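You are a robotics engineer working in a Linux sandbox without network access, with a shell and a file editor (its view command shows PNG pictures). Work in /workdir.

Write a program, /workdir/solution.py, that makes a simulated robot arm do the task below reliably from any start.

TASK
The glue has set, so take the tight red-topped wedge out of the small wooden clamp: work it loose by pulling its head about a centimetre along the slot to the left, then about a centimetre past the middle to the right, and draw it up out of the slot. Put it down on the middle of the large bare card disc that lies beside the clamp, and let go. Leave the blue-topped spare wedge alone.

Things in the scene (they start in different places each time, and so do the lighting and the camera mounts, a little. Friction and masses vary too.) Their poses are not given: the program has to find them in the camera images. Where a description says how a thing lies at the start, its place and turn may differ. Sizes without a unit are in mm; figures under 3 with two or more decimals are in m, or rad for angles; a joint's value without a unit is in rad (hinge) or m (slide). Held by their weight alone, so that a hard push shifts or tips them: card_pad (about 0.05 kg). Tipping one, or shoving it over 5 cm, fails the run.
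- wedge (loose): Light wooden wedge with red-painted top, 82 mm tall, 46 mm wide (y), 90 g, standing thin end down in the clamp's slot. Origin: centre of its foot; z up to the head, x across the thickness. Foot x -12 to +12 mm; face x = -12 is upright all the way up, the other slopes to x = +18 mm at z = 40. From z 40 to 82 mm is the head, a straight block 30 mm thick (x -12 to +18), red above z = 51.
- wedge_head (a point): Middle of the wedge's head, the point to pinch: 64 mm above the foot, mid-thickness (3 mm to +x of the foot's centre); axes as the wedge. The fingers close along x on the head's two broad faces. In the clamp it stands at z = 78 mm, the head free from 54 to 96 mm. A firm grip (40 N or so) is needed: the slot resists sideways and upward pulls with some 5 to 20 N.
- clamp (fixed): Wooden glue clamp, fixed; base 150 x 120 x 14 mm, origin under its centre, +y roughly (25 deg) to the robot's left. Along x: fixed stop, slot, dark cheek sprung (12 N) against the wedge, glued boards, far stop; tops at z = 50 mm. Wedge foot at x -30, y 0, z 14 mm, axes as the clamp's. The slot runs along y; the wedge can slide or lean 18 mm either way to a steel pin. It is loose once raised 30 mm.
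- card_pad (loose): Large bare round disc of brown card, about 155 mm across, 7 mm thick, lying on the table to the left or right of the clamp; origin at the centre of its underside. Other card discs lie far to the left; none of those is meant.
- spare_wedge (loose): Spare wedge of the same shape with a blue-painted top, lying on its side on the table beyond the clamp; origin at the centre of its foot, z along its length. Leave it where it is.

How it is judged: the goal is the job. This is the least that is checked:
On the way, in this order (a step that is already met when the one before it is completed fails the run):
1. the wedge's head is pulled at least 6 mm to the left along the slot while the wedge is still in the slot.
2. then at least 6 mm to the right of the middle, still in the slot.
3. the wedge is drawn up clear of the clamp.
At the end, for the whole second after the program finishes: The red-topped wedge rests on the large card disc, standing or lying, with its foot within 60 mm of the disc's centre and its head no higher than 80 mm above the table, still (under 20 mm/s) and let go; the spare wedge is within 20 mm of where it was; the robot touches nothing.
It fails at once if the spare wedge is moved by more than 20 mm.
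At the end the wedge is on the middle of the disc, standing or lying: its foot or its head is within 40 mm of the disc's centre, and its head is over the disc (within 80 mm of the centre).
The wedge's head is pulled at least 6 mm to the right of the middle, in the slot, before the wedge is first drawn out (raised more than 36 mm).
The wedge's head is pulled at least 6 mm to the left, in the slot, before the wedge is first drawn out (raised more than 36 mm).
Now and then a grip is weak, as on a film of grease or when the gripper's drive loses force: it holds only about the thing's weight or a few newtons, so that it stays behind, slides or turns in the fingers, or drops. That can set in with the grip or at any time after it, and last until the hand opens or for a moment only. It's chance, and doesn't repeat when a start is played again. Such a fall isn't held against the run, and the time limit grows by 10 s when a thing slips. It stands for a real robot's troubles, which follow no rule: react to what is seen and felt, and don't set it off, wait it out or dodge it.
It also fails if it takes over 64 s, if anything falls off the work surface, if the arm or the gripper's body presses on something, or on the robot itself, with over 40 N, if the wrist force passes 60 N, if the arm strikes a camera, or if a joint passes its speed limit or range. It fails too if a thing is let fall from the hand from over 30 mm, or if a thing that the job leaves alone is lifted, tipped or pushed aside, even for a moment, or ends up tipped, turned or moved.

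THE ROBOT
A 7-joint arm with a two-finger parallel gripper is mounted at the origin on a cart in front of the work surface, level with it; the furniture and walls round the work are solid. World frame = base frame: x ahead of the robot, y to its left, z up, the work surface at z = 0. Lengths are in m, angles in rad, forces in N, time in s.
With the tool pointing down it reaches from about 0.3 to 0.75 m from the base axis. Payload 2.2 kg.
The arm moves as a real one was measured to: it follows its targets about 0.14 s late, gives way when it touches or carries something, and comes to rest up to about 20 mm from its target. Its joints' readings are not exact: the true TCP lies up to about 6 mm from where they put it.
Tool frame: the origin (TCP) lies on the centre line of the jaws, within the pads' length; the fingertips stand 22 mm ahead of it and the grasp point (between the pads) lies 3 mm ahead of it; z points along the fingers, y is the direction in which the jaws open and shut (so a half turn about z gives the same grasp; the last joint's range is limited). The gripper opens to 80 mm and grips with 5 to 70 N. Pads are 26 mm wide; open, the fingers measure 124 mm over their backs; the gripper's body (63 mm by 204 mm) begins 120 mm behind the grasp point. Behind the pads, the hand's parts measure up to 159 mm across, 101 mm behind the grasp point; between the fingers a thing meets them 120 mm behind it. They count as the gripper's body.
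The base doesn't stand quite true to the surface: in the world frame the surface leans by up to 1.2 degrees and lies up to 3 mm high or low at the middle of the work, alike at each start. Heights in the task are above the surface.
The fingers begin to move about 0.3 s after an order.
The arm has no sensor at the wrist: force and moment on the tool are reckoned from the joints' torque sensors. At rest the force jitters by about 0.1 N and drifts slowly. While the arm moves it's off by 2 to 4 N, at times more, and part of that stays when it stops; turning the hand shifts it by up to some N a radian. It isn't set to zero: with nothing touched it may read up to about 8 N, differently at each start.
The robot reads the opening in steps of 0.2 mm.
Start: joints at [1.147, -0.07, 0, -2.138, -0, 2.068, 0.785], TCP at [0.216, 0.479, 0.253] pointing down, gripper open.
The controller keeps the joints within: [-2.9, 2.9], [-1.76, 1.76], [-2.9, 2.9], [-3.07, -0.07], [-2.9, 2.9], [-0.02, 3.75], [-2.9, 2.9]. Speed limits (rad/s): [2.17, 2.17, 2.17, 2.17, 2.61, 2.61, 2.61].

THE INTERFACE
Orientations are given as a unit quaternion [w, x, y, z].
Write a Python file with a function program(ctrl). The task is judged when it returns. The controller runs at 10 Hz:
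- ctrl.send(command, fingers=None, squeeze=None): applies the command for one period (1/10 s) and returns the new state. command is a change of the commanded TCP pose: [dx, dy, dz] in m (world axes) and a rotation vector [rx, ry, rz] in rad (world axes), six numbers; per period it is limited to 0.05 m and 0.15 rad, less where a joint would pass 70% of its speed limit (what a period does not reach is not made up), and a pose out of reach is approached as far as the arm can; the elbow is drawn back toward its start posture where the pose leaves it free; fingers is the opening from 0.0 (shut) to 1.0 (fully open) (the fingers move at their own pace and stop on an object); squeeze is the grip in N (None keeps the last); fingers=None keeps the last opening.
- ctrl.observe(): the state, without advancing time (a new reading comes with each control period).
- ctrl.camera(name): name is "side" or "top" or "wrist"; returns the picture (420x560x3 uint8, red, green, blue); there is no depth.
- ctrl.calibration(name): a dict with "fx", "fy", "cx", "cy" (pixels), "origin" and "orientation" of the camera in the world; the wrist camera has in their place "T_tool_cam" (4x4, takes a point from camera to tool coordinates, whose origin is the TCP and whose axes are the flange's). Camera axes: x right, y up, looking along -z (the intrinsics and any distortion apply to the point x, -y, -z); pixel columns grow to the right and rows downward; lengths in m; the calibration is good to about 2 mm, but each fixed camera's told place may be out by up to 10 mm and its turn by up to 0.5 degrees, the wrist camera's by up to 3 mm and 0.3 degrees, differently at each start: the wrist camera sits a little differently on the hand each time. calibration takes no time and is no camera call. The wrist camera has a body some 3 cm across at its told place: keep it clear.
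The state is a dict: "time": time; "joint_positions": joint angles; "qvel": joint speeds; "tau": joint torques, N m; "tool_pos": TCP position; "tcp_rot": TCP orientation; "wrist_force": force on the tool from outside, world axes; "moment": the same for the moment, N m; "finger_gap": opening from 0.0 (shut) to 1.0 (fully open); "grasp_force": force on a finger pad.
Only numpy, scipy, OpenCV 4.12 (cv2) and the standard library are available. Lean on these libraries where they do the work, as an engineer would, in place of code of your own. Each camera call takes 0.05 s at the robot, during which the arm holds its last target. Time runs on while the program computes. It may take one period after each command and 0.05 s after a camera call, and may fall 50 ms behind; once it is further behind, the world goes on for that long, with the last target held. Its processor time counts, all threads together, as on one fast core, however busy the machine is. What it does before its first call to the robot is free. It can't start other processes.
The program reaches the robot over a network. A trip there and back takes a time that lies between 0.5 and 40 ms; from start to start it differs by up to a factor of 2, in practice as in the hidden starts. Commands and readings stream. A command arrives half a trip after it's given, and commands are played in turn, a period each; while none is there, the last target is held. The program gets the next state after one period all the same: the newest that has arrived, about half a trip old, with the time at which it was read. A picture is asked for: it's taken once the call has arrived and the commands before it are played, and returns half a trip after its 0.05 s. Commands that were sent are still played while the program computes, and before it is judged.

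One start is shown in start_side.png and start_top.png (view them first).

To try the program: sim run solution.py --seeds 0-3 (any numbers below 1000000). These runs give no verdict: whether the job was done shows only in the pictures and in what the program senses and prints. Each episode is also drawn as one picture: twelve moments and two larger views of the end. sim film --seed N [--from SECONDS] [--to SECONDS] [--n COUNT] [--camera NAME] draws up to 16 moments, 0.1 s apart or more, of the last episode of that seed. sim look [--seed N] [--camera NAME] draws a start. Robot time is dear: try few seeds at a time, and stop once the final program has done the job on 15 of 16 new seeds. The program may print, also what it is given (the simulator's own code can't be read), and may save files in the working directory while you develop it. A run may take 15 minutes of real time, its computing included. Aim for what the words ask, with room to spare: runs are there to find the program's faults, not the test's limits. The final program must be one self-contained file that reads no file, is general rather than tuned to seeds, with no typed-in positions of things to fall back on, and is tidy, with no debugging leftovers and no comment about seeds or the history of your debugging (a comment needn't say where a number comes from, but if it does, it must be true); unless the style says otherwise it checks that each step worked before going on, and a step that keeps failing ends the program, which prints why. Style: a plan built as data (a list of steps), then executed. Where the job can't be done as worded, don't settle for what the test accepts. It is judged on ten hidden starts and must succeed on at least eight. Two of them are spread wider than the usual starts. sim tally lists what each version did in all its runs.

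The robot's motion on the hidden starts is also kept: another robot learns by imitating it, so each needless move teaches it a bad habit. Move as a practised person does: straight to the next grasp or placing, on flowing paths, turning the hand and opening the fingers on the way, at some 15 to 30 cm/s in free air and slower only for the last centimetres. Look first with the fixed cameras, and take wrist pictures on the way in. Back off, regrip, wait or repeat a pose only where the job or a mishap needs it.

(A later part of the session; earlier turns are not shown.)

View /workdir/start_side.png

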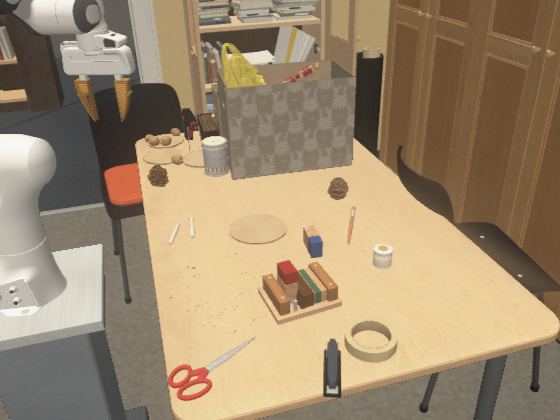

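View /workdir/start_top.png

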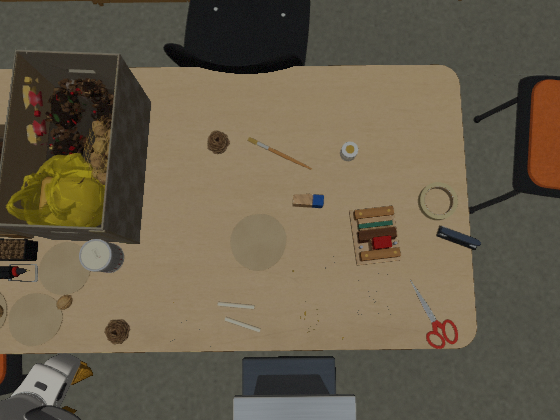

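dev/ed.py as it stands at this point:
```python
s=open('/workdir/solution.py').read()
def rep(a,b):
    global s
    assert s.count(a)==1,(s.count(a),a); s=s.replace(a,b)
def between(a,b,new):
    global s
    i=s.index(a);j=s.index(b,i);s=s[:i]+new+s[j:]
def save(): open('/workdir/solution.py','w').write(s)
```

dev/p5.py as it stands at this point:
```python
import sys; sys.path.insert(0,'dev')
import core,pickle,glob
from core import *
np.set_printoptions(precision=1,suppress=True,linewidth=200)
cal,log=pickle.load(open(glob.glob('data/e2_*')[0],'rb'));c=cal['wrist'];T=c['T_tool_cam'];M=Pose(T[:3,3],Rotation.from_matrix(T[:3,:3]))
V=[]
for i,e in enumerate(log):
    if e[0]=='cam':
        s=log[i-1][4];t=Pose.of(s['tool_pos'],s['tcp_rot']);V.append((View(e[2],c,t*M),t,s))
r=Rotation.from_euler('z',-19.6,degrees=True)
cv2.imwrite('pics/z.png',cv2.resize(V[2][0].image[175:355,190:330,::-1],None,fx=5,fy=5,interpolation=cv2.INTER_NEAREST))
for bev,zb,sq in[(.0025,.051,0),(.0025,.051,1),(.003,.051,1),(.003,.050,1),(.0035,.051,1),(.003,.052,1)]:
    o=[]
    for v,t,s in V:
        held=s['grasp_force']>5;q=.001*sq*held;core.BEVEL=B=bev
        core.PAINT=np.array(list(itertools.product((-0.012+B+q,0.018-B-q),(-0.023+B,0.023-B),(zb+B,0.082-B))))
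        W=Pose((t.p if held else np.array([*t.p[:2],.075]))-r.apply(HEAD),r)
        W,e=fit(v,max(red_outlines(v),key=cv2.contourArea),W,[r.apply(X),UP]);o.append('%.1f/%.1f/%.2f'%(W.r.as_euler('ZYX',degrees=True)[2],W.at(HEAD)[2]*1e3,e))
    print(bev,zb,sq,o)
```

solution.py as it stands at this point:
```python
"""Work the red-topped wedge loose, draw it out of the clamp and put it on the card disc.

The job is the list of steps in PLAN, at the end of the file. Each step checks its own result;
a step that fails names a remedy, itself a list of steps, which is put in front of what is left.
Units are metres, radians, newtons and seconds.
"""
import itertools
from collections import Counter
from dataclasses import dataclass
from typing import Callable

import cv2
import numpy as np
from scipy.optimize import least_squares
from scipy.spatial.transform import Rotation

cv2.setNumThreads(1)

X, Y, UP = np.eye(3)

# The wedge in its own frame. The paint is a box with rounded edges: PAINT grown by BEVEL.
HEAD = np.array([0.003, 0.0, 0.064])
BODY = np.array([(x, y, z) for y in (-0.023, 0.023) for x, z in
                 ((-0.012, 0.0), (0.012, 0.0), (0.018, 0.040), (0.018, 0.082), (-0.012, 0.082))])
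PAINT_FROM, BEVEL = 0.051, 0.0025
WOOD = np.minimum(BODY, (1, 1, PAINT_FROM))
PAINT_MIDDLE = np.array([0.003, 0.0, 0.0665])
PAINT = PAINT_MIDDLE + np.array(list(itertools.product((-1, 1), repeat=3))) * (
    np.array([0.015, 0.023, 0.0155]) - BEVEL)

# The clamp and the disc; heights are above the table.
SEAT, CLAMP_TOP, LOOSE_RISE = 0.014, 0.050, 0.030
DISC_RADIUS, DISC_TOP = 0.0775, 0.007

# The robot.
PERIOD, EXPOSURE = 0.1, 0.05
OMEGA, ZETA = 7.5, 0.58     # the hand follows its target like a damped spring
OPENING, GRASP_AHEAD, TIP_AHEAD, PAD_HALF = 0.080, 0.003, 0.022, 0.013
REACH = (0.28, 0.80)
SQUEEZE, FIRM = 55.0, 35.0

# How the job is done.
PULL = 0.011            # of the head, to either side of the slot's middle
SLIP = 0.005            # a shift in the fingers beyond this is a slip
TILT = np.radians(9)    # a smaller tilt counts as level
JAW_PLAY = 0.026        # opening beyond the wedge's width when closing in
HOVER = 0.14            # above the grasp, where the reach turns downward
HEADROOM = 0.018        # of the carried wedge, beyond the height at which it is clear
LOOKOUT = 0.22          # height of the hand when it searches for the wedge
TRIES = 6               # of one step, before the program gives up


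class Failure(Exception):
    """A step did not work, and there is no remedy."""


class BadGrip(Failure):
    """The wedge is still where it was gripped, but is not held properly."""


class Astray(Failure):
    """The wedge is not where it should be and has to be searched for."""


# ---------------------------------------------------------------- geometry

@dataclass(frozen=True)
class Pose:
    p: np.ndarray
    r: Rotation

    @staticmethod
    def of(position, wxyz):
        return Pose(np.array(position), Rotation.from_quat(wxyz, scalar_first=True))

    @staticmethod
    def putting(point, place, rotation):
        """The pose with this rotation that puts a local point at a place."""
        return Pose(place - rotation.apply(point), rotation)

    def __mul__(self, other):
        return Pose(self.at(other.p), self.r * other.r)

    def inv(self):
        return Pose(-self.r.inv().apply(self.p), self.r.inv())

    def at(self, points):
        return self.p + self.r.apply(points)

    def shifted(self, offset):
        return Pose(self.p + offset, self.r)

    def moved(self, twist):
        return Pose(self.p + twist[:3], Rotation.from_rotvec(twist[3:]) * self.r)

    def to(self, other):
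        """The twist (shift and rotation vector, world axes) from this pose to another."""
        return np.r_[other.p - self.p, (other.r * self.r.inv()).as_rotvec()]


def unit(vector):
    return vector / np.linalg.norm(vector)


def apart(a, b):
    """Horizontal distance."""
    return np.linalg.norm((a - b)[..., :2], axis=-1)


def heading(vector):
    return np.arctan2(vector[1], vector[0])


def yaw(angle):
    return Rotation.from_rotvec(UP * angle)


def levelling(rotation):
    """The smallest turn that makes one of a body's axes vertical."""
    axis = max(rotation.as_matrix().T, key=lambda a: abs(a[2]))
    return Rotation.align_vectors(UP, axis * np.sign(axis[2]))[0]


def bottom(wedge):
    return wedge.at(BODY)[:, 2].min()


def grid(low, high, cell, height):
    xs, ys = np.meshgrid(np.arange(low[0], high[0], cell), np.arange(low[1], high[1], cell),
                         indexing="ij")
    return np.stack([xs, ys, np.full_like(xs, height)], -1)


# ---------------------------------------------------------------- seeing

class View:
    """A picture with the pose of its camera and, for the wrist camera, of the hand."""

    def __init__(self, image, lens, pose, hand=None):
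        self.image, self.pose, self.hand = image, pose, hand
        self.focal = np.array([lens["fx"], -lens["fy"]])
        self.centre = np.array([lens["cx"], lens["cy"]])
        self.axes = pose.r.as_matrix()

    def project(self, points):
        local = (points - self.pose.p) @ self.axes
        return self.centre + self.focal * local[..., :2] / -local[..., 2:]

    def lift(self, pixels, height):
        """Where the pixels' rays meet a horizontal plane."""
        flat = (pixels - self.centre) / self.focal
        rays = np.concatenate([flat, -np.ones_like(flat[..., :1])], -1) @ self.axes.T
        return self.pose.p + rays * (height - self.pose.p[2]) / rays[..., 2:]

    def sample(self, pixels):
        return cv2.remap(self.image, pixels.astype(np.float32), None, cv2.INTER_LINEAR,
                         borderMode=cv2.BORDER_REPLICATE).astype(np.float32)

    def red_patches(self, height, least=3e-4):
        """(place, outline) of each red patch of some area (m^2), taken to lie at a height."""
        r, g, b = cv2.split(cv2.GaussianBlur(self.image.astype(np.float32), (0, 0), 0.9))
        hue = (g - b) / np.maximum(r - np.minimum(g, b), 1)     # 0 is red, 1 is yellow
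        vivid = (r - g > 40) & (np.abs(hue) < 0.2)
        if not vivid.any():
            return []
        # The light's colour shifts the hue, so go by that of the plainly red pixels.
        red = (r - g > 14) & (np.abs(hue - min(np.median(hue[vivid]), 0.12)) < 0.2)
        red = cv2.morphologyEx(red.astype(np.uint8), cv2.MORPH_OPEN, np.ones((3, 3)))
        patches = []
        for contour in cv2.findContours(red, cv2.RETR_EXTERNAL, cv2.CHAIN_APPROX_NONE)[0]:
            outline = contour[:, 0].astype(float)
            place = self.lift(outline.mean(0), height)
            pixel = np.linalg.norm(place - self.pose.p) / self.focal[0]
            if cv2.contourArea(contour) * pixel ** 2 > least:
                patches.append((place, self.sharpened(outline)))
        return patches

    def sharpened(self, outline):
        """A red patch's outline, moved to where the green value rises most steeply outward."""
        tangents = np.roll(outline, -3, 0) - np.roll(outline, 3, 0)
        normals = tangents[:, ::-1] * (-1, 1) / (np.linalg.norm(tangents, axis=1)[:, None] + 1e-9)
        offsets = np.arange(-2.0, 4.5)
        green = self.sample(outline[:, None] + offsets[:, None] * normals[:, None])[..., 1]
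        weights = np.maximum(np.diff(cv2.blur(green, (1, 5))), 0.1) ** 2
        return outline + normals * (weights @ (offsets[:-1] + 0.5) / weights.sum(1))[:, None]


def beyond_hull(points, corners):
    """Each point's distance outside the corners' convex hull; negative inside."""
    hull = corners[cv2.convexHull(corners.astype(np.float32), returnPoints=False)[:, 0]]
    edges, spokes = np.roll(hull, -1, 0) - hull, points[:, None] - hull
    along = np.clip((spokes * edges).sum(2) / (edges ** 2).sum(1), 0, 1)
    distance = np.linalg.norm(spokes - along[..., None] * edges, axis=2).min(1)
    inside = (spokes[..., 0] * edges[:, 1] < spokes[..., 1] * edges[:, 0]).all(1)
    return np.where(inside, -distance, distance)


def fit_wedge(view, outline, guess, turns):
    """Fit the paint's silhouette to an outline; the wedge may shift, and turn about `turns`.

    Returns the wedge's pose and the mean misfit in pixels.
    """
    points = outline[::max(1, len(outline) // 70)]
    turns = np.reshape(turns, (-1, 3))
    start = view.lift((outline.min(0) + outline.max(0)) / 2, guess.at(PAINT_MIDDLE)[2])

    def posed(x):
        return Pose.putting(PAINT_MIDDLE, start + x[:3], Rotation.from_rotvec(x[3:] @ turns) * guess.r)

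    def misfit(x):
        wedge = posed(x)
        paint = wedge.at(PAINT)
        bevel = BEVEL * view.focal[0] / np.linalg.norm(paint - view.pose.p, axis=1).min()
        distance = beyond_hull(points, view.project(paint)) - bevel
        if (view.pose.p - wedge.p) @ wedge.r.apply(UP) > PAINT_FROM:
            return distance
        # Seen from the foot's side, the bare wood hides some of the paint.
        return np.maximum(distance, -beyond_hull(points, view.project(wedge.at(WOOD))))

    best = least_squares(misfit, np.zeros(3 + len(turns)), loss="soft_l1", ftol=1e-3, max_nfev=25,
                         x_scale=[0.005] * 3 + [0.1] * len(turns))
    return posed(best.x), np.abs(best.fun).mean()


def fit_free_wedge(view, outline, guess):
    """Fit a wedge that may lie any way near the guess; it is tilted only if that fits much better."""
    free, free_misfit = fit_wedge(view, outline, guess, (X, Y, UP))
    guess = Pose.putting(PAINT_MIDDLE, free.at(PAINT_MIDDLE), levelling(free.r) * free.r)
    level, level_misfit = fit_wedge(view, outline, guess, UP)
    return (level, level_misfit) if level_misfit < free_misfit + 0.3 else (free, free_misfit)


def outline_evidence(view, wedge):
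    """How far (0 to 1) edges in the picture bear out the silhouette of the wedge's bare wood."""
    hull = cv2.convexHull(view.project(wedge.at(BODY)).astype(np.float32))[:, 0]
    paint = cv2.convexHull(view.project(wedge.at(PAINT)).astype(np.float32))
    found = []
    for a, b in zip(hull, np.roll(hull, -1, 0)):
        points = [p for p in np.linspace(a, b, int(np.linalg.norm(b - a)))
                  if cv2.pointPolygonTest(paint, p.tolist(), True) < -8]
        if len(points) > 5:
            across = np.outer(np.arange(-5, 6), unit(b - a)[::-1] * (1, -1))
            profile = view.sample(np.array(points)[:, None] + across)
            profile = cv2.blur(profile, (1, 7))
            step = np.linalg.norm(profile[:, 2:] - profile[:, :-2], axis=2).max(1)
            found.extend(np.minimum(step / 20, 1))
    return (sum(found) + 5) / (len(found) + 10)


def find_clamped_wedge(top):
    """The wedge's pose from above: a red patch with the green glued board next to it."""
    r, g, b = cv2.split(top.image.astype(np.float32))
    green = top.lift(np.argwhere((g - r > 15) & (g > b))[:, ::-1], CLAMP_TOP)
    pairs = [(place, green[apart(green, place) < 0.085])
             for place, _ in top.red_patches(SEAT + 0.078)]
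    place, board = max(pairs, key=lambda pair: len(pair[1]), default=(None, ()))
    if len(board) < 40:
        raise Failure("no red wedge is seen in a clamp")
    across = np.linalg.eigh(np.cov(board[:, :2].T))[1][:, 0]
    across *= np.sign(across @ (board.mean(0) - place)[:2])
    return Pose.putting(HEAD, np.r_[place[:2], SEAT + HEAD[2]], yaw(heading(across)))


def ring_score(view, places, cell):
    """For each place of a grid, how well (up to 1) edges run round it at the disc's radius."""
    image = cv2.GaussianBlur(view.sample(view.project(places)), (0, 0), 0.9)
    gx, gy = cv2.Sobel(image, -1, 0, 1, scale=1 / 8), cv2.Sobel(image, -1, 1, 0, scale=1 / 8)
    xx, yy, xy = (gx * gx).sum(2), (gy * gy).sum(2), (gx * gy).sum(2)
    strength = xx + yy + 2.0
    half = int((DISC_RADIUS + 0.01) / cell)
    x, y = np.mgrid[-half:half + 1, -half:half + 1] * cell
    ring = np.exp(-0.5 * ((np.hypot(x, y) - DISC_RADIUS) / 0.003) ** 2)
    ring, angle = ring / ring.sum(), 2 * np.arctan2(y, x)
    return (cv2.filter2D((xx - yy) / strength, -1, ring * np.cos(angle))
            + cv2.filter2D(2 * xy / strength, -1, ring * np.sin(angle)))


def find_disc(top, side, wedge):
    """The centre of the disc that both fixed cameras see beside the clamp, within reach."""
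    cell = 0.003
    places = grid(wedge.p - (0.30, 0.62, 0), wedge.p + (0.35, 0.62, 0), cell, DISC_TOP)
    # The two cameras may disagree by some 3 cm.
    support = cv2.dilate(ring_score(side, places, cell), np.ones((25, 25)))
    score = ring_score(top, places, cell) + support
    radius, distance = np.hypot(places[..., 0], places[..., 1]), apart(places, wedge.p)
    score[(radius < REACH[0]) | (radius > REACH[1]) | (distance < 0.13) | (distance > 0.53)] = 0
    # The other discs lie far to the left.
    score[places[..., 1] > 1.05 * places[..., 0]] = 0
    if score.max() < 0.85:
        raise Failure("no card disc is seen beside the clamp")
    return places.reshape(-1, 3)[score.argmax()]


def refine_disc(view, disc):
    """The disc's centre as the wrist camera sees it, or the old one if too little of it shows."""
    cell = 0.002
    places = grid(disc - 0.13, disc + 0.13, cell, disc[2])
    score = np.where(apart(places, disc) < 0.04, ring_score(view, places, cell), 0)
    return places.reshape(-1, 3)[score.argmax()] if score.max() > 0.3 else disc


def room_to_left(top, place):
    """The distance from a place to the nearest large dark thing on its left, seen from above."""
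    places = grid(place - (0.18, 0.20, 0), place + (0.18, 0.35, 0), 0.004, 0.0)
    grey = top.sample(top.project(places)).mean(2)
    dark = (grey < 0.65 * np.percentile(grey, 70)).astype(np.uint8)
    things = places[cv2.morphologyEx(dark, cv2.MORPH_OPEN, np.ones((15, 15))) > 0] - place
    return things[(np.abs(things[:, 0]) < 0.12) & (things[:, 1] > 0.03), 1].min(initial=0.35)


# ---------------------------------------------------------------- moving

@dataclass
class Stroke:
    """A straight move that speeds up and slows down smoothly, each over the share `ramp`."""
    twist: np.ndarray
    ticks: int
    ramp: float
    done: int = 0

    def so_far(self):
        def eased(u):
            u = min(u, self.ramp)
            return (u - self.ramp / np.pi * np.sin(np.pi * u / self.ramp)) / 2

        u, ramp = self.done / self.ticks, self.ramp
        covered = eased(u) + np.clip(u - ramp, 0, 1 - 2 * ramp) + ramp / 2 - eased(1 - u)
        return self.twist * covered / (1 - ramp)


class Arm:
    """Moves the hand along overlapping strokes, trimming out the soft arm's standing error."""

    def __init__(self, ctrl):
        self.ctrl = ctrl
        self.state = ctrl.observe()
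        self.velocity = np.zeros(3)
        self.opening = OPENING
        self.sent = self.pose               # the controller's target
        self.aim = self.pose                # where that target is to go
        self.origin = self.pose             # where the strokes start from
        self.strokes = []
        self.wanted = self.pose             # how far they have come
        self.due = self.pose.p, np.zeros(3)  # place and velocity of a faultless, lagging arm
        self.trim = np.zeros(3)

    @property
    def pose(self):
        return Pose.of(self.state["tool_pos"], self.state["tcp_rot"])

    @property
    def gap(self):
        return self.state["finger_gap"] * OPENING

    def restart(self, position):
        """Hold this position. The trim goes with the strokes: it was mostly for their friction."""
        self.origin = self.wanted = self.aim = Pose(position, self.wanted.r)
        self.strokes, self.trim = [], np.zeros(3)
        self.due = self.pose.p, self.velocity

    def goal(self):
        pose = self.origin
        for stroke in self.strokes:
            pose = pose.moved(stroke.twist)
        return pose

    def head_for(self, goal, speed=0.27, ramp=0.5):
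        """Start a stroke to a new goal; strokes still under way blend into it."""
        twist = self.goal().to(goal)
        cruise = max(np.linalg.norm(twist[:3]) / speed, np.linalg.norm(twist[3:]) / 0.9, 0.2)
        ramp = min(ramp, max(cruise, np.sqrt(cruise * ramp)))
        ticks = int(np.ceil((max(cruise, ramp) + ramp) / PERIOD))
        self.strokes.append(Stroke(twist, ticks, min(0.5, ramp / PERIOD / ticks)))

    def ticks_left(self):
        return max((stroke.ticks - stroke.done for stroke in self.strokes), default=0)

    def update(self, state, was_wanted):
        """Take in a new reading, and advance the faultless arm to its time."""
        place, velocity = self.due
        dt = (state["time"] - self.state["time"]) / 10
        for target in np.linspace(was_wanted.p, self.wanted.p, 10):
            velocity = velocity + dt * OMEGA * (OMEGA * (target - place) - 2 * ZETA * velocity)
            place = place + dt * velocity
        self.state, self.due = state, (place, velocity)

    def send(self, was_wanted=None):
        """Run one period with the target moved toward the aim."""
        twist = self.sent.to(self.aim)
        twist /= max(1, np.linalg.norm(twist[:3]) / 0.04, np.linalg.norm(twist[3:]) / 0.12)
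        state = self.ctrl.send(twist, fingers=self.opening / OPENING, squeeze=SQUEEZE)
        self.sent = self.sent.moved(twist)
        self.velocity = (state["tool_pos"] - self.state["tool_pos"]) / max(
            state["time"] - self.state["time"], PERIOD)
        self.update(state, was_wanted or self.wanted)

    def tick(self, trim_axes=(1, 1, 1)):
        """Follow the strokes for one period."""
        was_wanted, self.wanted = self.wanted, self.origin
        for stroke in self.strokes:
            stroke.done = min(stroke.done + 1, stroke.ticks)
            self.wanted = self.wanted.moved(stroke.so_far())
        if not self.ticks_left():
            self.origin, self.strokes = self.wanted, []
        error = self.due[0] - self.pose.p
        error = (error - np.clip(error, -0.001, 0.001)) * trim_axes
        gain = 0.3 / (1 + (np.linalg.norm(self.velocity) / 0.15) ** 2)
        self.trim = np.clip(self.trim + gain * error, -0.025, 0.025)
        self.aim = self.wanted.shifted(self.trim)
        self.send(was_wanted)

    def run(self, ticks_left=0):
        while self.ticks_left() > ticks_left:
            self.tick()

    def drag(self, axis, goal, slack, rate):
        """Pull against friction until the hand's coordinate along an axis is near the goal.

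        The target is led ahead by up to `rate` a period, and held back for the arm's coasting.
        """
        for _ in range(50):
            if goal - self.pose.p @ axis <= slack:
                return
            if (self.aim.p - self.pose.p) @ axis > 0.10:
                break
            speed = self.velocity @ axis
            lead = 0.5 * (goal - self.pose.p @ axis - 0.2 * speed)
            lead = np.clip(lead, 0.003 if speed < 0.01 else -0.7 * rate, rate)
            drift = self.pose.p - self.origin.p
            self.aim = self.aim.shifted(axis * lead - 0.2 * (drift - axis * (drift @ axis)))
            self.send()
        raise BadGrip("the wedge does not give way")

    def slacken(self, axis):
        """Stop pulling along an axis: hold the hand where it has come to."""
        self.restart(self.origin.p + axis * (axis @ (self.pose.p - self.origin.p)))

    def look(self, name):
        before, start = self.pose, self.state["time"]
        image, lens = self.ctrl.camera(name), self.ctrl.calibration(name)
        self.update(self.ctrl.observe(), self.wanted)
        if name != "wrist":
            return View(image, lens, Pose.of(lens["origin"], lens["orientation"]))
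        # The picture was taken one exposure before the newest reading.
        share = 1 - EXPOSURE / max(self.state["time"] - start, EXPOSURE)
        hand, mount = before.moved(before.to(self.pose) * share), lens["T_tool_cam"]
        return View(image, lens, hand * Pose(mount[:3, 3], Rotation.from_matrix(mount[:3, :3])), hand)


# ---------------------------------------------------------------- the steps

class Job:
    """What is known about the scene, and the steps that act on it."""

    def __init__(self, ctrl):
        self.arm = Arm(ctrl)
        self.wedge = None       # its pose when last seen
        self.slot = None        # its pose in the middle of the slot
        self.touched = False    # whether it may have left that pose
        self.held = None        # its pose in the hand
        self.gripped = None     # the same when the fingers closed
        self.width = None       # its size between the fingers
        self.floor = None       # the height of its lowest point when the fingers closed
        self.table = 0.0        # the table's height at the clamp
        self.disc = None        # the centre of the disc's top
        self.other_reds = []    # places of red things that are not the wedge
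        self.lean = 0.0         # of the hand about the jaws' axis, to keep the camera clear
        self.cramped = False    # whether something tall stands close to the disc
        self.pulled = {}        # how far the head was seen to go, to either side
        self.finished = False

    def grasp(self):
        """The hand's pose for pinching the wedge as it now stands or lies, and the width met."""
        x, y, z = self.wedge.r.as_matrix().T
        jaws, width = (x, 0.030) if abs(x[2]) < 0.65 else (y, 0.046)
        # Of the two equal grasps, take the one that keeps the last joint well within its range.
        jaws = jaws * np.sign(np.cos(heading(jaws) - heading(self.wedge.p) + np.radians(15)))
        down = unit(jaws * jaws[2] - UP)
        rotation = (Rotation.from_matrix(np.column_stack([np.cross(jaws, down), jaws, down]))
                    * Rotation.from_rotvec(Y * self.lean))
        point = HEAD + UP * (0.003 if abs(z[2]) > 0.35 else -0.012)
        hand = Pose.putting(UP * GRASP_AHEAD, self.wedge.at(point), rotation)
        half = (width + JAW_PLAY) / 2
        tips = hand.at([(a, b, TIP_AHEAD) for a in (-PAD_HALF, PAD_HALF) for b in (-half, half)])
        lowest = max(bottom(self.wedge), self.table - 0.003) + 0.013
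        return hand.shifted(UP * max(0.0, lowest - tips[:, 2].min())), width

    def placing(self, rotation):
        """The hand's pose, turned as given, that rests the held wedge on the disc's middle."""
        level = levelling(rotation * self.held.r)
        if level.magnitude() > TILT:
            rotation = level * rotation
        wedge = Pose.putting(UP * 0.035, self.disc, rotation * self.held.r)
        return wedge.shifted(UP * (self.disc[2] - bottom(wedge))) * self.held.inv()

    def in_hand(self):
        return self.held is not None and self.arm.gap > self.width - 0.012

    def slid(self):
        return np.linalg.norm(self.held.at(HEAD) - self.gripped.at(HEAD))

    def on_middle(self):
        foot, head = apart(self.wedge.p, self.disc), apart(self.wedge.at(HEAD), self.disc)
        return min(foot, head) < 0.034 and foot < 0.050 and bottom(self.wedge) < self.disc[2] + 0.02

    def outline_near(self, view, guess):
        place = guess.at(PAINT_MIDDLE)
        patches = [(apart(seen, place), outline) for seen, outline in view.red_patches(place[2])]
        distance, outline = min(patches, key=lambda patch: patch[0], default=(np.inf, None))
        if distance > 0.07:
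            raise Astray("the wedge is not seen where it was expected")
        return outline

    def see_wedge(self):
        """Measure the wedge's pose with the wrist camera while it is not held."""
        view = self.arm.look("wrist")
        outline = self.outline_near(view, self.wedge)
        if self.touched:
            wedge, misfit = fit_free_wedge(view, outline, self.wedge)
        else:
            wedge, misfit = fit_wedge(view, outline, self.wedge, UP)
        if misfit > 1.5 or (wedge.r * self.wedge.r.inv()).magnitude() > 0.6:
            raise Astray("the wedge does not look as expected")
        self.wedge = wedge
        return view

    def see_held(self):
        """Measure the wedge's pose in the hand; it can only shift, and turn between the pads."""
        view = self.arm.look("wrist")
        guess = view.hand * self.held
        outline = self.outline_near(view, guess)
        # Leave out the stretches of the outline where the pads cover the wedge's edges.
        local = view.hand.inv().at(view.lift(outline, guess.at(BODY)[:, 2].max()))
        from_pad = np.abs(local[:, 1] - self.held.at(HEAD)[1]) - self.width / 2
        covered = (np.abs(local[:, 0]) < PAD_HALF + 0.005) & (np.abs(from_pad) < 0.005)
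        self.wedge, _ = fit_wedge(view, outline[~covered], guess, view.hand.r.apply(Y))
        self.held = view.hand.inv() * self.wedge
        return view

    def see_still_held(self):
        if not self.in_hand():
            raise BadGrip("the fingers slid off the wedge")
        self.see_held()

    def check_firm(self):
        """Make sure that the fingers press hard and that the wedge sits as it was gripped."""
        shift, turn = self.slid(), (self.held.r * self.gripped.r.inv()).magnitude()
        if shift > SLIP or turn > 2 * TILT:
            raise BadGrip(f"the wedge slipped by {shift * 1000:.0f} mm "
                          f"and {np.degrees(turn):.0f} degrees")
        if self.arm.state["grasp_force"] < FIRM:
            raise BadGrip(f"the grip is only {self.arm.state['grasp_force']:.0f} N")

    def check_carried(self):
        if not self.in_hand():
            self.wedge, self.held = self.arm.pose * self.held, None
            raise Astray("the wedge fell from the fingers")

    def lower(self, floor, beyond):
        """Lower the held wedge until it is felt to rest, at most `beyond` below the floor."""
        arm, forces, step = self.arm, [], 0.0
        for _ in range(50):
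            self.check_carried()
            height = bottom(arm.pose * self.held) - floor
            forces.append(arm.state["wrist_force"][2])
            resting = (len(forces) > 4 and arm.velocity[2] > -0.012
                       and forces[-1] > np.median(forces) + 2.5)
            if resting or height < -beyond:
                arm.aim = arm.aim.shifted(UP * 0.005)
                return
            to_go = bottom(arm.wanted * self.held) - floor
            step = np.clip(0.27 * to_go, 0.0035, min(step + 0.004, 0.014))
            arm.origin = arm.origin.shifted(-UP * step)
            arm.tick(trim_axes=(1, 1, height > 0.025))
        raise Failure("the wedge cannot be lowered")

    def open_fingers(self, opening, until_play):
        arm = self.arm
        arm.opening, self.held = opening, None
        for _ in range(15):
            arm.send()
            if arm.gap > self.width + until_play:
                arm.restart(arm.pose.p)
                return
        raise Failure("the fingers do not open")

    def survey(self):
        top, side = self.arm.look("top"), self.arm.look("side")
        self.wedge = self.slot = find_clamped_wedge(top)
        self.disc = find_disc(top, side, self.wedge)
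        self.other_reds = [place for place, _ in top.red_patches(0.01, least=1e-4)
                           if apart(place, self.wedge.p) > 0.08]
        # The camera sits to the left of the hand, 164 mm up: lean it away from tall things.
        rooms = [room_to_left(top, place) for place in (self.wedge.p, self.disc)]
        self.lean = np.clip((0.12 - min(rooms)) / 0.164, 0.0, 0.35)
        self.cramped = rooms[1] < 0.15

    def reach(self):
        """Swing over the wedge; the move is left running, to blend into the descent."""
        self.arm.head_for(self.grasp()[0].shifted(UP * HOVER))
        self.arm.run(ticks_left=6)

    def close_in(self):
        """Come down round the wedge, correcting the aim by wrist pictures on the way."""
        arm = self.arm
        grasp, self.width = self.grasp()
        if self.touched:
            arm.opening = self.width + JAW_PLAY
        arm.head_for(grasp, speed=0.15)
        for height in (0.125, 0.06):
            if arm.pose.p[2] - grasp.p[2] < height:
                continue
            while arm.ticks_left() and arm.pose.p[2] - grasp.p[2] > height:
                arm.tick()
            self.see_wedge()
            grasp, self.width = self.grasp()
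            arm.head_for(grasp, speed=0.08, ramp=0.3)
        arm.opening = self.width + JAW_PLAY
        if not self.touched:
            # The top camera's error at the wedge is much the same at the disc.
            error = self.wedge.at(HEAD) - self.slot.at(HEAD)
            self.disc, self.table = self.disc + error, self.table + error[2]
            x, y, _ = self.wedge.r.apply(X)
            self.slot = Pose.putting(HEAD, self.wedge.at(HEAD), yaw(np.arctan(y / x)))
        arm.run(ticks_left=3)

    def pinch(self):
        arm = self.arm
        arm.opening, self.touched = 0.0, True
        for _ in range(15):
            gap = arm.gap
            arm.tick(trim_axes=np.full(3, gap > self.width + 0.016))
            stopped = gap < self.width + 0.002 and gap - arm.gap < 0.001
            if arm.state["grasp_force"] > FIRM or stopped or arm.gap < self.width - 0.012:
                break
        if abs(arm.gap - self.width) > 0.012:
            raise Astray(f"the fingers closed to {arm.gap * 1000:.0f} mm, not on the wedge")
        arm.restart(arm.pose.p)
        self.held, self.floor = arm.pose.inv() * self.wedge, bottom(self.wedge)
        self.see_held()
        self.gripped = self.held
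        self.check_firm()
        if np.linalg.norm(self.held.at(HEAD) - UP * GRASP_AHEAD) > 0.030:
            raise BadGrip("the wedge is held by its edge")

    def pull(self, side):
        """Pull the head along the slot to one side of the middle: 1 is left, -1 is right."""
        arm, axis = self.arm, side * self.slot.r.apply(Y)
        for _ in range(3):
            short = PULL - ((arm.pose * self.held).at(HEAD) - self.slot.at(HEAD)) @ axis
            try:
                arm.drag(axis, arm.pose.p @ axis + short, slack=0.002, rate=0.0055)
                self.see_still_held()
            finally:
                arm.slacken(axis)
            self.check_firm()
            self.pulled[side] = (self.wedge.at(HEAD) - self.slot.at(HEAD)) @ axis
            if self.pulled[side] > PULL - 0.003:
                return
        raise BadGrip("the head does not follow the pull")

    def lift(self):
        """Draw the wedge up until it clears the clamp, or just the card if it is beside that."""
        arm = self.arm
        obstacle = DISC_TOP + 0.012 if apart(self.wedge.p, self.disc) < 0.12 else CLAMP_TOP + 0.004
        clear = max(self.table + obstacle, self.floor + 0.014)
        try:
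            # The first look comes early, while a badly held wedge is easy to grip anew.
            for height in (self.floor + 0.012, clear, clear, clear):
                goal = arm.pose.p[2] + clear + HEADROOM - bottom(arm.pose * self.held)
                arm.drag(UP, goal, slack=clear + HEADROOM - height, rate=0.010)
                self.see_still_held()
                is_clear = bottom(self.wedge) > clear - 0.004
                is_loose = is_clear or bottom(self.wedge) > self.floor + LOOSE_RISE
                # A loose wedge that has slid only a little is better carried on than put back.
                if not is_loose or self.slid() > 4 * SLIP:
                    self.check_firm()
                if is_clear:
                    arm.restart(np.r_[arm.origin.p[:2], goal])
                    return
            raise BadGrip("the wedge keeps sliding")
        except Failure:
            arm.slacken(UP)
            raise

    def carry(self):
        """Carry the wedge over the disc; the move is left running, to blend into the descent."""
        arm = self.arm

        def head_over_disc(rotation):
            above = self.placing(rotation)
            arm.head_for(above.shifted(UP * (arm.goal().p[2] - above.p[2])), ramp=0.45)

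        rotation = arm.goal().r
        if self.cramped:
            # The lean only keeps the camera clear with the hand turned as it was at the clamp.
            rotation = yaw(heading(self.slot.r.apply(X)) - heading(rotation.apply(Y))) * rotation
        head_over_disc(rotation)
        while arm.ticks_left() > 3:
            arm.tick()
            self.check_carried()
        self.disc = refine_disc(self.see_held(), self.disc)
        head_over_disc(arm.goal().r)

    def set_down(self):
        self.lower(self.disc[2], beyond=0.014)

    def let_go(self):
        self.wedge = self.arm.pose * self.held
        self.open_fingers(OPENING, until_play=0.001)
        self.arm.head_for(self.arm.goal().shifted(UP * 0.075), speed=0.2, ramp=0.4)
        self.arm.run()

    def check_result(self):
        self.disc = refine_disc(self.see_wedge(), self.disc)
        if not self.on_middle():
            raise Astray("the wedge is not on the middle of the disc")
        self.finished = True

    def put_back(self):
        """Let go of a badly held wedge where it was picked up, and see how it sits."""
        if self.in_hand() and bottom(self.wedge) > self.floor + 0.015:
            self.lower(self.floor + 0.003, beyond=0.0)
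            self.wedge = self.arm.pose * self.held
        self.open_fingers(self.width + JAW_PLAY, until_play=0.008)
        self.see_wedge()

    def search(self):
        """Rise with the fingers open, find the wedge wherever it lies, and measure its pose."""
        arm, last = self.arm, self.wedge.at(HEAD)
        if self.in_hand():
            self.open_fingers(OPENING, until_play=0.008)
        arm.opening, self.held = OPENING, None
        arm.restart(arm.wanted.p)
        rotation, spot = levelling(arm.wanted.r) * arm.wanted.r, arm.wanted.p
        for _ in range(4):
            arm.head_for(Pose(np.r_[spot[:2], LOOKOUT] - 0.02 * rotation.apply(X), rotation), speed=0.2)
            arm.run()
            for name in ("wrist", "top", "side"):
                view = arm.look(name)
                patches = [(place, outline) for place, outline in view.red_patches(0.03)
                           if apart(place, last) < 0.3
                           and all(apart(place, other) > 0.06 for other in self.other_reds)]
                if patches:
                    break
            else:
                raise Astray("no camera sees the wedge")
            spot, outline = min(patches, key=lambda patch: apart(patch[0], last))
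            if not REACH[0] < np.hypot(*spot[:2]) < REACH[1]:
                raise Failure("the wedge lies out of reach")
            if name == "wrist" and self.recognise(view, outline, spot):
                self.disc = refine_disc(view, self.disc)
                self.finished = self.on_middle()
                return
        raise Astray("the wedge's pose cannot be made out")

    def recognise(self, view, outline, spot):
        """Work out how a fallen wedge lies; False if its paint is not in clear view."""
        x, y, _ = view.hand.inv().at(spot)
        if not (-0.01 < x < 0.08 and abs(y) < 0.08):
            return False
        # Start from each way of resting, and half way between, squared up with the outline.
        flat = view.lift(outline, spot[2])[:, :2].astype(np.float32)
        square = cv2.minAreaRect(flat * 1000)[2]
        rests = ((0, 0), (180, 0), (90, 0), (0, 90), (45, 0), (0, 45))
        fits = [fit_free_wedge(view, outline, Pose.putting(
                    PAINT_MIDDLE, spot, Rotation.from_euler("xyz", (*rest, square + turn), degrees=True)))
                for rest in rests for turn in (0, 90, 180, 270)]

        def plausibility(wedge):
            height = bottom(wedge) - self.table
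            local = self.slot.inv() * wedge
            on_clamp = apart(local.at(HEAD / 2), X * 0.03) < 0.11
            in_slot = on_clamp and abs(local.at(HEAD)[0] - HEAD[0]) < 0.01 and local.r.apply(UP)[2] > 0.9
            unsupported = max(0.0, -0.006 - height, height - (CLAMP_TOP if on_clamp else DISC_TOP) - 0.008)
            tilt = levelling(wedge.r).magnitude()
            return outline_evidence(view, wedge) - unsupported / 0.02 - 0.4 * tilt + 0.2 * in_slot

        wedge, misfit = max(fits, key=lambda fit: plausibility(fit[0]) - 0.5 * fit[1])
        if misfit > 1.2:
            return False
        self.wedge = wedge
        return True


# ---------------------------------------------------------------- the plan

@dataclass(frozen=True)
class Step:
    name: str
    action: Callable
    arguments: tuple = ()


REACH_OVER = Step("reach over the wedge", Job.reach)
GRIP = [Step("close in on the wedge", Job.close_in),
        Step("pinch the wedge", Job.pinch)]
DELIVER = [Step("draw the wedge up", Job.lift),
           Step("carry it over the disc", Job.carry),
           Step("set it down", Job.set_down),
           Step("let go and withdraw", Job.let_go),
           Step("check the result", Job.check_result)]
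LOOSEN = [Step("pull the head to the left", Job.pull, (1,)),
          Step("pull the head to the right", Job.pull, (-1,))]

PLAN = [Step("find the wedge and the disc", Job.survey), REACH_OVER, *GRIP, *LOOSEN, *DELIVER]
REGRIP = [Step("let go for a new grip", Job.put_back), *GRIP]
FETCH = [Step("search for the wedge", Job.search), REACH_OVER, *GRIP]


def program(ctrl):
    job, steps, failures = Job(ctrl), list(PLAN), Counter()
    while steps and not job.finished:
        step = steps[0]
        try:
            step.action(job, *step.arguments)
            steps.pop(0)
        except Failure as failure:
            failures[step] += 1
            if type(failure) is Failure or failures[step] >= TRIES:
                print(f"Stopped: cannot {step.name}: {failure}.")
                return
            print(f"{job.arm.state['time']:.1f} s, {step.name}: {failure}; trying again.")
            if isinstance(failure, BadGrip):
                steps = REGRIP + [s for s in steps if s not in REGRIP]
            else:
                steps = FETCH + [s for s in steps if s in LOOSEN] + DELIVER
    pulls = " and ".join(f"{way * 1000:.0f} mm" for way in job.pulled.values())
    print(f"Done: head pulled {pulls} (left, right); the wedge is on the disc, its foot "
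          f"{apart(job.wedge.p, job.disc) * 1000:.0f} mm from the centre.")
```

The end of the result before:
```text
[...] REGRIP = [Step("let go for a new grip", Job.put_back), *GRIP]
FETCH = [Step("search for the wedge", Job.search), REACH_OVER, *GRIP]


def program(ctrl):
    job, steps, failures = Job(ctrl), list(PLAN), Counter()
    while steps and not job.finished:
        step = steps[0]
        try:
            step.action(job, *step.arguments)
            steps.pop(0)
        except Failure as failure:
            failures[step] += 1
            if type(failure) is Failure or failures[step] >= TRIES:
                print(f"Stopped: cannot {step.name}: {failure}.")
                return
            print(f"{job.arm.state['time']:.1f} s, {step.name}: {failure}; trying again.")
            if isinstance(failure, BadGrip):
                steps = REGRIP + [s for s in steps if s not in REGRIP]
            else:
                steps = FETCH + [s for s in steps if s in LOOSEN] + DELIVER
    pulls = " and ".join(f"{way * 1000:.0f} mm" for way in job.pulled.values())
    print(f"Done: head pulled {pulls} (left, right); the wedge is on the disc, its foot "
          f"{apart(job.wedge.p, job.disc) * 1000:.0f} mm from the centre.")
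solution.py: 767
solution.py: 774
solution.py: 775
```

```bash
cd /workdir; cat > dev/ed7.py <<'E'
from ed import *
rep('''Each step checks its own result;
a step that fails names a remedy, itself a list of steps, which is put in front of what is left.
''','''The steps check their results;
when one fails, a remedy (REGRIP or FETCH, also lists of steps) is put in front of what is left.
''')
rep('''"""Hold this position. The trim goes with the strokes: it was mostly for their friction."""''','''"""Hold this position; drop the strokes, and the trim, which was mostly for friction."""''')
between('        self.sent = self.pose   ','''

    @property
    def pose''','''        self.sent = self.pose                   # the controller's target
        self.aim = self.pose                    # where that target is to go
        self.origin = self.pose                 # where the strokes start from
        self.strokes = []
        self.wanted = self.pose                 # how far they have come
        self.due = self.pose.p, np.zeros(3)     # place and velocity of a faultless, lagging arm
        self.trim = np.zeros(3)''')
between('        fits = [fit_free_wedge(view, outline, Pose.putting(','        wedge, misfit = max(fits','''        starts = Rotation.from_euler("xyz", [(*rest, square + turn) for rest in rests
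                                             for turn in (0, 90, 180, 270)], degrees=True)
        fits = [fit_free_wedge(view, outline, Pose.putting(PAINT_MIDDLE, spot, start))
                for start in starts]

        def plausibility(wedge):
            local = self.slot.inv() * wedge
            on_clamp = apart(local.at(HEAD / 2), X * 0.03) < 0.11
            in_slot = on_clamp and abs(local.at(HEAD)[0] - HEAD[0]) < 0.01 and local.r.apply(UP)[2] > 0.9
            height, support = bottom(wedge) - self.table, CLAMP_TOP if on_clamp else DISC_TOP
            unsupported = max(0.0, -0.006 - height, height - support - 0.008)
            tilt = levelling(wedge.r).magnitude()
            return outline_evidence(view, wedge) - unsupported / 0.02 - 0.4 * tilt + 0.2 * in_slot

''')
rep("            in_slot = on_clamp and abs(local.at(HEAD)[0] - HEAD[0]) < 0.01 and local.r.apply(UP)[2] > 0.9\n","            upright = local.r.apply(UP)[2] > 0.9\n            in_slot = on_clamp and upright and abs(local.at(HEAD)[0] - HEAD[0]) < 0.01\n")
rep("            arm.head_for(Pose(np.r_[spot[:2], LOOKOUT] - 0.02 * rotation.apply(X), rotation), speed=0.2)\n","            lookout = np.r_[spot[:2], LOOKOUT] - 0.02 * rotation.apply(X)\n            arm.head_for(Pose(lookout, rotation), speed=0.2)\n")
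rep('''    def survey(self):
''','''    def survey(self):
        """Find the wedge and the disc, and see how much room they leave, with the fixed cameras."""
''')
rep('''    def pinch(self):
''','''    def pinch(self):
        """Close the fingers while the descent ends, and measure how the wedge sits in them."""
''')
rep('''        arm = self.arm
        arm.opening, self.held = opening, None
''','''        """Open the fingers, and wait until they stand off the wedge by some play."""
        arm = self.arm
        arm.opening, self.held = opening, None
''')
save()
E
python3 dev/ed7.py; python3 dev/p8.py | cut -c1-110 | tail -8; python3 - <<'E'
import pickle,glob,numpy as np
for f in sorted(glob.glob('/workdir/data/i_*')):
    cal,log=pickle.load(open(f,'rb'));S=[e[4] for e in log if e[0]=='send'];P=np.array([s['tool_pos'] for s in S])
    k=next(i for i,s in enumerate(S) if s['grasp_force']>30);d=np.linalg.norm(P[:,:2]-P[k,:2],axis=1)
    j=[i for i in range(k,len(S)) if .02<d[i]<.09 and S[i]['grasp_force']>30][:5]
    print(f[-12:],'grasp z %.0f'%(P[k,2]*1e3),'rise while leaving clamp',((P[j,2]-P[k,2])*1e3).round())
E
```

```bash
cd /workdir; sim run solution.py --seeds 200-203
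```

```text
19 data/i_409045.pkl 16.6 [504.  -90.7  31.6] z [ 96. -26.  -0.] tilt 0 bottom 18 ev 0.87 t 0.56
20 data/i_417306.pkl 9.6 no
21 data/i_417306.pkl 11.0 [ 469.9 -153.7   29.6] z [ 99. -12.   9.] tilt 7 bottom 4 ev 0.97 t 0.50
22 data/i_417306.pkl 20.2 [687.2 116.9  28.1] z [ 99. -12.  11.] tilt 6 bottom 4 ev 0.93 t 0.58
23 data/i_420301.pkl 8.6 [602.8 145.   22.9] z [-31. -63. -71.] tilt 45 bottom -6 ev 0.78 t 0.59
24 data/i_420301.pkl 9.8 [595.2 129.6  34.7] z [58. 80. 16.] tilt 9 bottom 3 ev 0.82 t 0.46
25 data/i_420301.pkl 16.9 [ 575.5 -100.2   28. ] z [60. 80. -0.] tilt 0 bottom 6 ev 0.67 t 0.57
26 data/i_420894.pkl 15.1 [559.4 130.8  70.3] z [  0.   0. 100.] tilt 0 bottom 3 ev 0.93 t 0.56
i_394167.pkl grasp z 85 rise while leaving clamp [57. 57. 57.]
i_394810.pkl grasp z 83 rise while leaving clamp [52. 51. 51.]
i_394999.pkl grasp z 76 rise while leaving clamp [49. 48. 48.]
i_395419.pkl grasp z 83 rise while leaving clamp [55. 54. 54.]
i_399170.pkl grasp z 85 rise while leaving clamp [60. 58. 58.]
i_400930.pkl grasp z 83 rise while leaving clamp []
i_402215.pkl grasp z 82 rise while leaving clamp [48. 47. 46.]
i_409045.pkl grasp z 80 rise while leaving clamp [-6. -6. -5. -2.  5.]
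i_417306.pkl grasp z 85 rise while leaving clamp []
i_420301.pkl grasp z 78 rise while leaving clamp [51. 51. 51.]
i_420894.pkl grasp z 84 rise while leaving clamp [58. 58. 58.]
```

```text
seed 200: ran (11.59 s, 0.06 s of it while the program computed)
  peaks (forces smoothed over 0.04 s; joint_speed as a share of its limit): {'wrist_N': 7.51, 'joint_speed': 0.25}
  printed:
    Done: head pulled 10 mm and 9 mm (left, right); the wedge is on the disc, its foot 4 mm from the centre.
seed 201: ran (11.58 s, 0.06 s of it while the program computed)
  peaks (forces smoothed over 0.04 s; joint_speed as a share of its limit): {'wrist_N': 8.49, 'joint_speed': 0.32}
  printed:
    Done: head pulled 11 mm and 9 mm (left, right); the wedge is on the disc, its foot 1 mm from the centre.
seed 202: ran (12.39 s, 0.06 s of it while the program computed)
  peaks (forces smoothed over 0.04 s; joint_speed as a share of its limit): {'wrist_N': 10.47, 'joint_speed': 0.32}
  printed:
    Done: head pulled 10 mm and 10 mm (left, right); the wedge is on the disc, its foot 2 mm from the centre.
seed 203: ran (11.82 s, 0.06 s of it while the program computed)
  peaks (forces smoothed over 0.04 s; joint_speed as a share of its limit): {'wrist_N': 9.03, 'joint_speed': 0.27}
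  printed:
    Done: head pulled 12 mm and 9 mm (left, right); the wedge is on the disc, its foot 1 mm from the centre.
seed 200 drawn, picture: /workdir/pics/film_36_200.png
seed 201 drawn, picture: /workdir/pics/film_36_201.png
seed 202 drawn, picture: /workdir/pics/film_36_202.png
seed 203 drawn, picture: /workdir/pics/film_36_203.png
4 run
```

```bash
cd /workdir; for s in 204-209 210-215; do sim run solution.py --seeds $s | grep -v "drawn\|printed"; done; cat > dev/ends.py <<'E'
import cv2,glob,sys,os,numpy as np
o=[]
for s in range(int(sys.argv[1]),int(sys.argv[2])+1):
    im=cv2.imread(max(glob.glob('pics/film_*_%d.png'%s),key=os.path.getmtime))
    a=np.hstack([cv2.resize(im[675:,:600],(240,180),interpolation=cv2.INTER_AREA),cv2.resize(im[450+40:675-20,900+60:1200-20],(240,180))]);cv2.putText(a,str(s),(5,170),0,.6,(255,255,255),2);o.append(a)
cv2.imwrite('pics/z.png',np.vstack([np.hstack(o[i:i+4]) for i in range(0,len(o),4)]))
E
python3 dev/ends.py 200 215; sim tally
```

View /workdir/pics/z.png

```text
seed 204: ran (11.92 s, 0.06 s of it while the program computed)
  peaks (forces smoothed over 0.04 s; joint_speed as a share of its limit): {'wrist_N': 7.95, 'joint_speed': 0.25}
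    Done: head pulled 10 mm and 9 mm (left, right); the wedge is on the disc, its foot 2 mm from the centre.
seed 205: ran (11.94 s, 0.07 s of it while the program computed)
  peaks (forces smoothed over 0.04 s; joint_speed as a share of its limit): {'wrist_N': 10.57, 'joint_speed': 0.25}
    Done: head pulled 11 mm and 9 mm (left, right); the wedge is on the disc, its foot 3 mm from the centre.
seed 206: ran (11.81 s, 0.06 s of it while the program computed)
  peaks (forces smoothed over 0.04 s; joint_speed as a share of its limit): {'wrist_N': 9.84, 'joint_speed': 0.28}
    Done: head pulled 11 mm and 9 mm (left, right); the wedge is on the disc, its foot 3 mm from the centre.
seed 207: ran (14.27 s, 0.06 s of it while the program computed)
  peaks (forces smoothed over 0.04 s; joint_speed as a share of its limit): {'wrist_N': 9.95, 'joint_speed': 0.32}
    4.4 s, pull the head to the left: the wedge slipped by 11 mm and 1 degrees; trying again.
    Done: head pulled 10 mm and 9 mm (left, right); the wedge is on the disc, its foot 3 mm from the centre.
seed 208: ran (12.27 s, 0.05 s of it while the program computed)
  peaks (forces smoothed over 0.04 s; joint_speed as a share of its limit): {'wrist_N': 8.9, 'joint_speed': 0.31}
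    Done: head pulled 10 mm and 9 mm (left, right); the wedge is on the disc, its foot 1 mm from the centre.
seed 209: ran (13.47 s, 0.05 s of it while the program computed)
  peaks (forces smoothed over 0.04 s; joint_speed as a share of its limit): {'wrist_N': 10.69, 'joint_speed': 0.32}
    Done: head pulled 11 mm and 10 mm (left, right); the wedge is on the disc, its foot 3 mm from the centre.
6 run
seed 210: ran (13.27 s, 0.06 s of it while the program computed)
  peaks (forces smoothed over 0.04 s; joint_speed as a share of its limit): {'wrist_N': 10.95, 'joint_speed': 0.33}
    Done: head pulled 12 mm and 10 mm (left, right); the wedge is on the disc, its foot 4 mm from the centre.
seed 211: ran (12.32 s, 0.06 s of it while the program computed)
  peaks (forces smoothed over 0.04 s; joint_speed as a share of its limit): {'wrist_N': 10.2, 'joint_speed': 0.31}
    Done: head pulled 11 mm and 9 mm (left, right); the wedge is on the disc, its foot 4 mm from the centre.
seed 212: ran (14.09 s, 0.06 s of it while the program computed)
  peaks (forces smoothed over 0.04 s; joint_speed as a share of its limit): {'wrist_N': 7.97, 'joint_speed': 0.34}
    Done: head pulled 11 mm and 10 mm (left, right); the wedge is on the disc, its foot 6 mm from the centre.
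seed 213: ran (13.22 s, 0.06 s of it while the program computed)
  peaks (forces smoothed over 0.04 s; joint_speed as a share of its limit): {'wrist_N': 10.24, 'joint_speed': 0.31}
    Done: head pulled 11 mm and 9 mm (left, right); the wedge is on the disc, its foot 0 mm from the centre.
seed 214: ran (12.0 s, 0.05 s of it while the program computed)
  peaks (forces smoothed over 0.04 s; joint_speed as a share of its limit): {'wrist_N': 10.33, 'joint_speed': 0.38}
    Done: head pulled 11 mm and 9 mm (left, right); the wedge is on the disc, its foot 2 mm from the centre.
seed 215: ran (12.1 s, 0.06 s of it while the program computed)
  peaks (forces smoothed over 0.04 s; joint_speed as a share of its limit): {'wrist_N': 10.11, 'joint_speed': 0.36}
    Done: head pulled 12 mm and 9 mm (left, right); the wedge is on the disc, its foot 1 mm from the centre.
6 run
versions 1-1: 12 runs
version 2, dev/e1.py: 1 runs, on seeds 0; peak wrist force 2 N, highest fall 0 mm, largest shift of a thing to be left alone 0 mm
version 3, dev/e2.py: 1 runs, on seeds 0; peak wrist force 10 N, highest fall 0 mm, largest shift of a thing to be left alone 0 mm
version 4, dev/w.py: 6 runs, on seeds 0-3,8,118; peak wrist force 13 N, highest fall 0 mm, largest shift of a thing to be left alone 0 mm
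version 5, dev/i_mid.py: 2 runs, on seeds 4-5; peak wrist force 10 N, highest fall 40 mm, largest shift of a thing to be left alone 0 mm
version 6, dev/i_early.py: 4 runs, on seeds 6-7,12; peak wrist force 11 N, highest fall 70 mm, largest shift of a thing to be left alone 0 mm
version 7, dev/i_lift.py: 1 runs, on seeds 9; peak wrist force 10 N, highest fall 0 mm, largest shift of a thing to be left alone 0 mm
version 8, dev/i_top.py: 1 runs, on seeds 10; peak wrist force 12 N, highest fall 16 mm, largest shift of a thing to be left alone 0 mm
version 9, dev/i_late.py: 1 runs, on seeds 11; peak wrist force 9 N, highest fall 40 mm, largest shift of a thing to be left alone 0 mm
version 10, dev/i_weak.py: 1 runs, on seeds 13; peak wrist force 16 N, highest fall 0 mm, largest shift of a thing to be left alone 0 mm
version 11, dev/i_right.py: 1 runs, on seeds 14; peak wrist force 10 N, highest fall 0 mm, largest shift of a thing to be left alone 0 mm
version 12, dev/i_lift2.py: 1 runs, on seeds 15; peak wrist force 8 N, highest fall 1 mm, largest shift of a thing to be left alone 0 mm
version 13, solution.py as it stands: 16 runs, on seeds 200-215; peak wrist force 11 N, highest fall 0 mm, largest shift of a thing to be left alone 0 mm
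```

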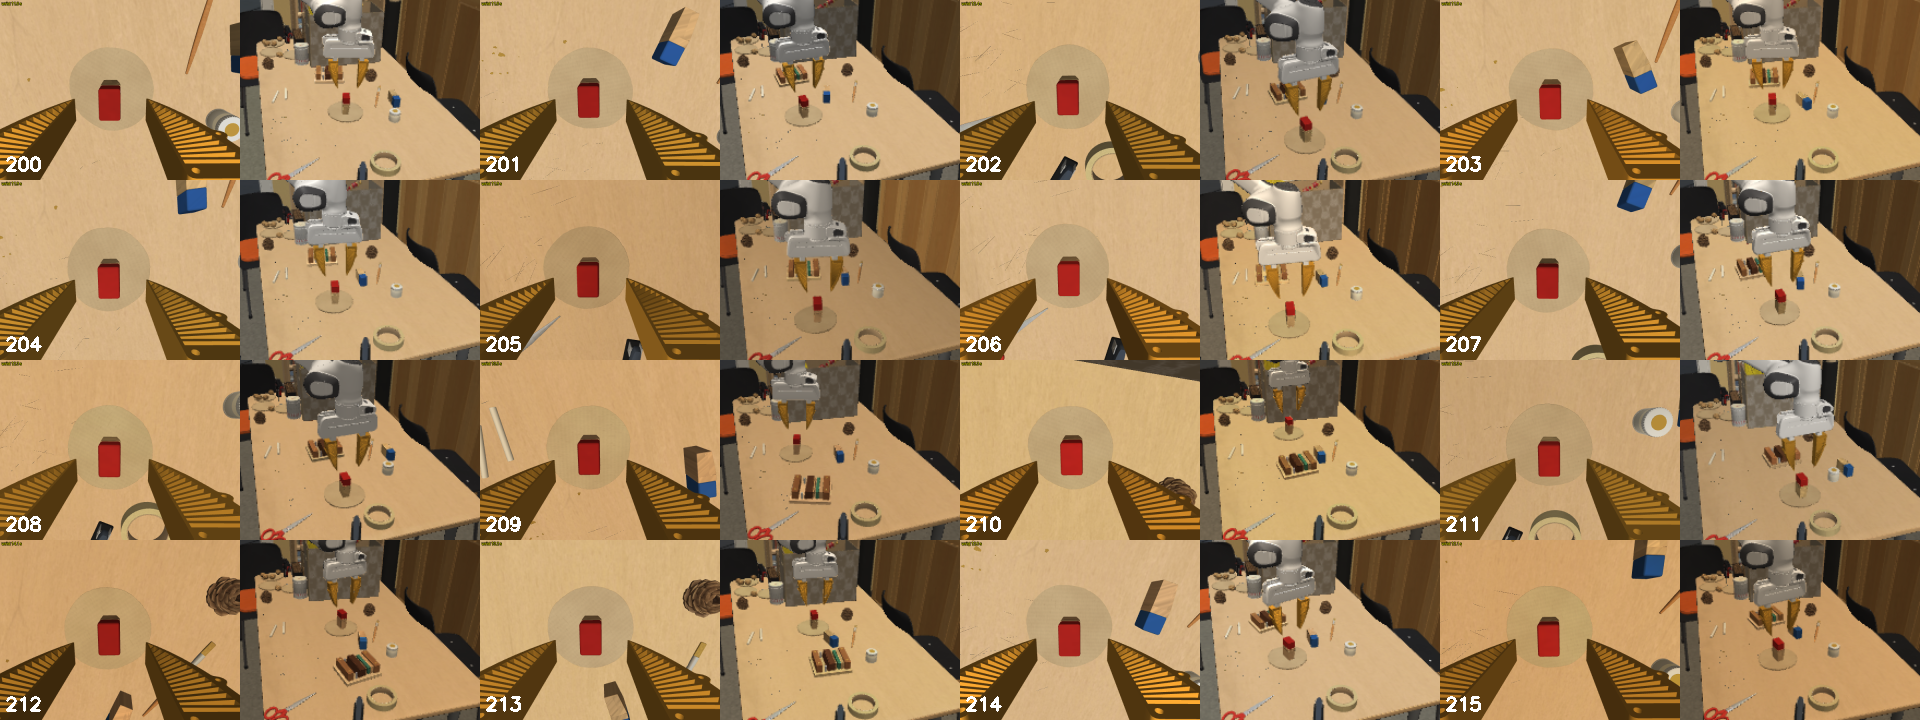

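```bash
cd /workdir; cat > dev/p10.py <<'E'
import sys; sys.path.insert(0,'.')
from solution import *
import pickle,glob
c=pickle.load(open(sorted(glob.glob('data/snap*'))[0],'rb'))['top_cal'];o=[];t=[]
for f in sorted(glob.glob('data/looks/top*')):
    im=cv2.imread(f)[:,:,::-1].copy();v=View(im,c,Pose.of(c['origin'],c['orientation']));w=find_clamped_wedge(v)
    o.append([*w.p[:2],np.degrees(heading(w.r.apply(X)))]);u=v.project(w.at(HEAD)).astype(int)
    cv2.line(im,tuple(u.tolist()),tuple(v.project(w.at(HEAD+X*.08)).astype(int).tolist()),(0,255,255),1);t.append(im[u[1]-50:u[1]+30,u[0]-40:u[0]+40,::-1])
print(len(o),np.min(o,0),np.max(o,0));cv2.imwrite('pics/z.png',np.vstack([np.hstack(t[i:i+16]) for i in range(0,80,16)]))
E
python3 dev/p10.py; grep -n "open(\|seed\|pickle" solution.py; python3 -m pyflakes solution.py 2>&1 | head; sim tally | tail -1
```

View /workdir/pics/z.png

```text
80 [  0.44524136  -0.24187017 -19.87469929] [ 0.64747791  0.33880941 20.02931846]
version 13, solution.py as it stands: 16 runs, on seeds 200-215; peak wrist force 11 N, highest fall 0 mm, largest shift of a thing to be left alone 0 mm
```

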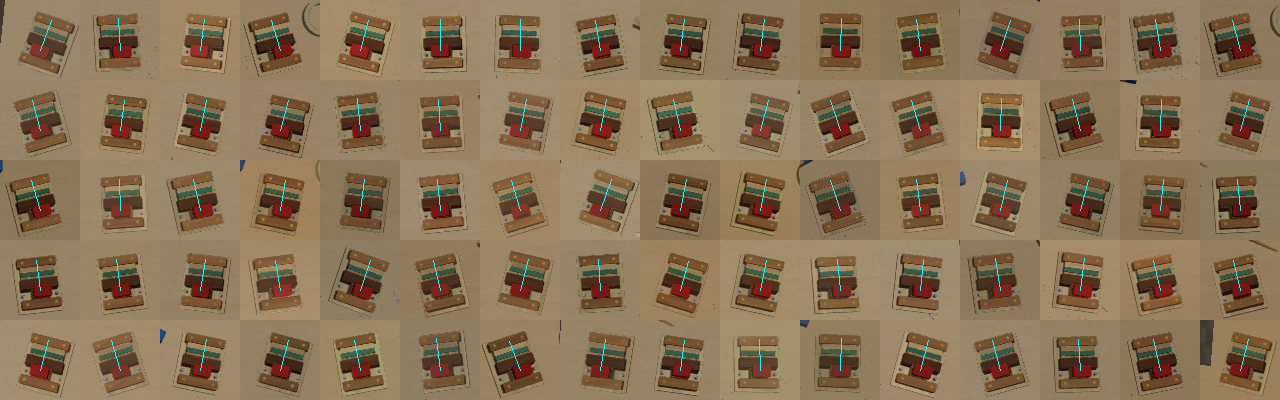

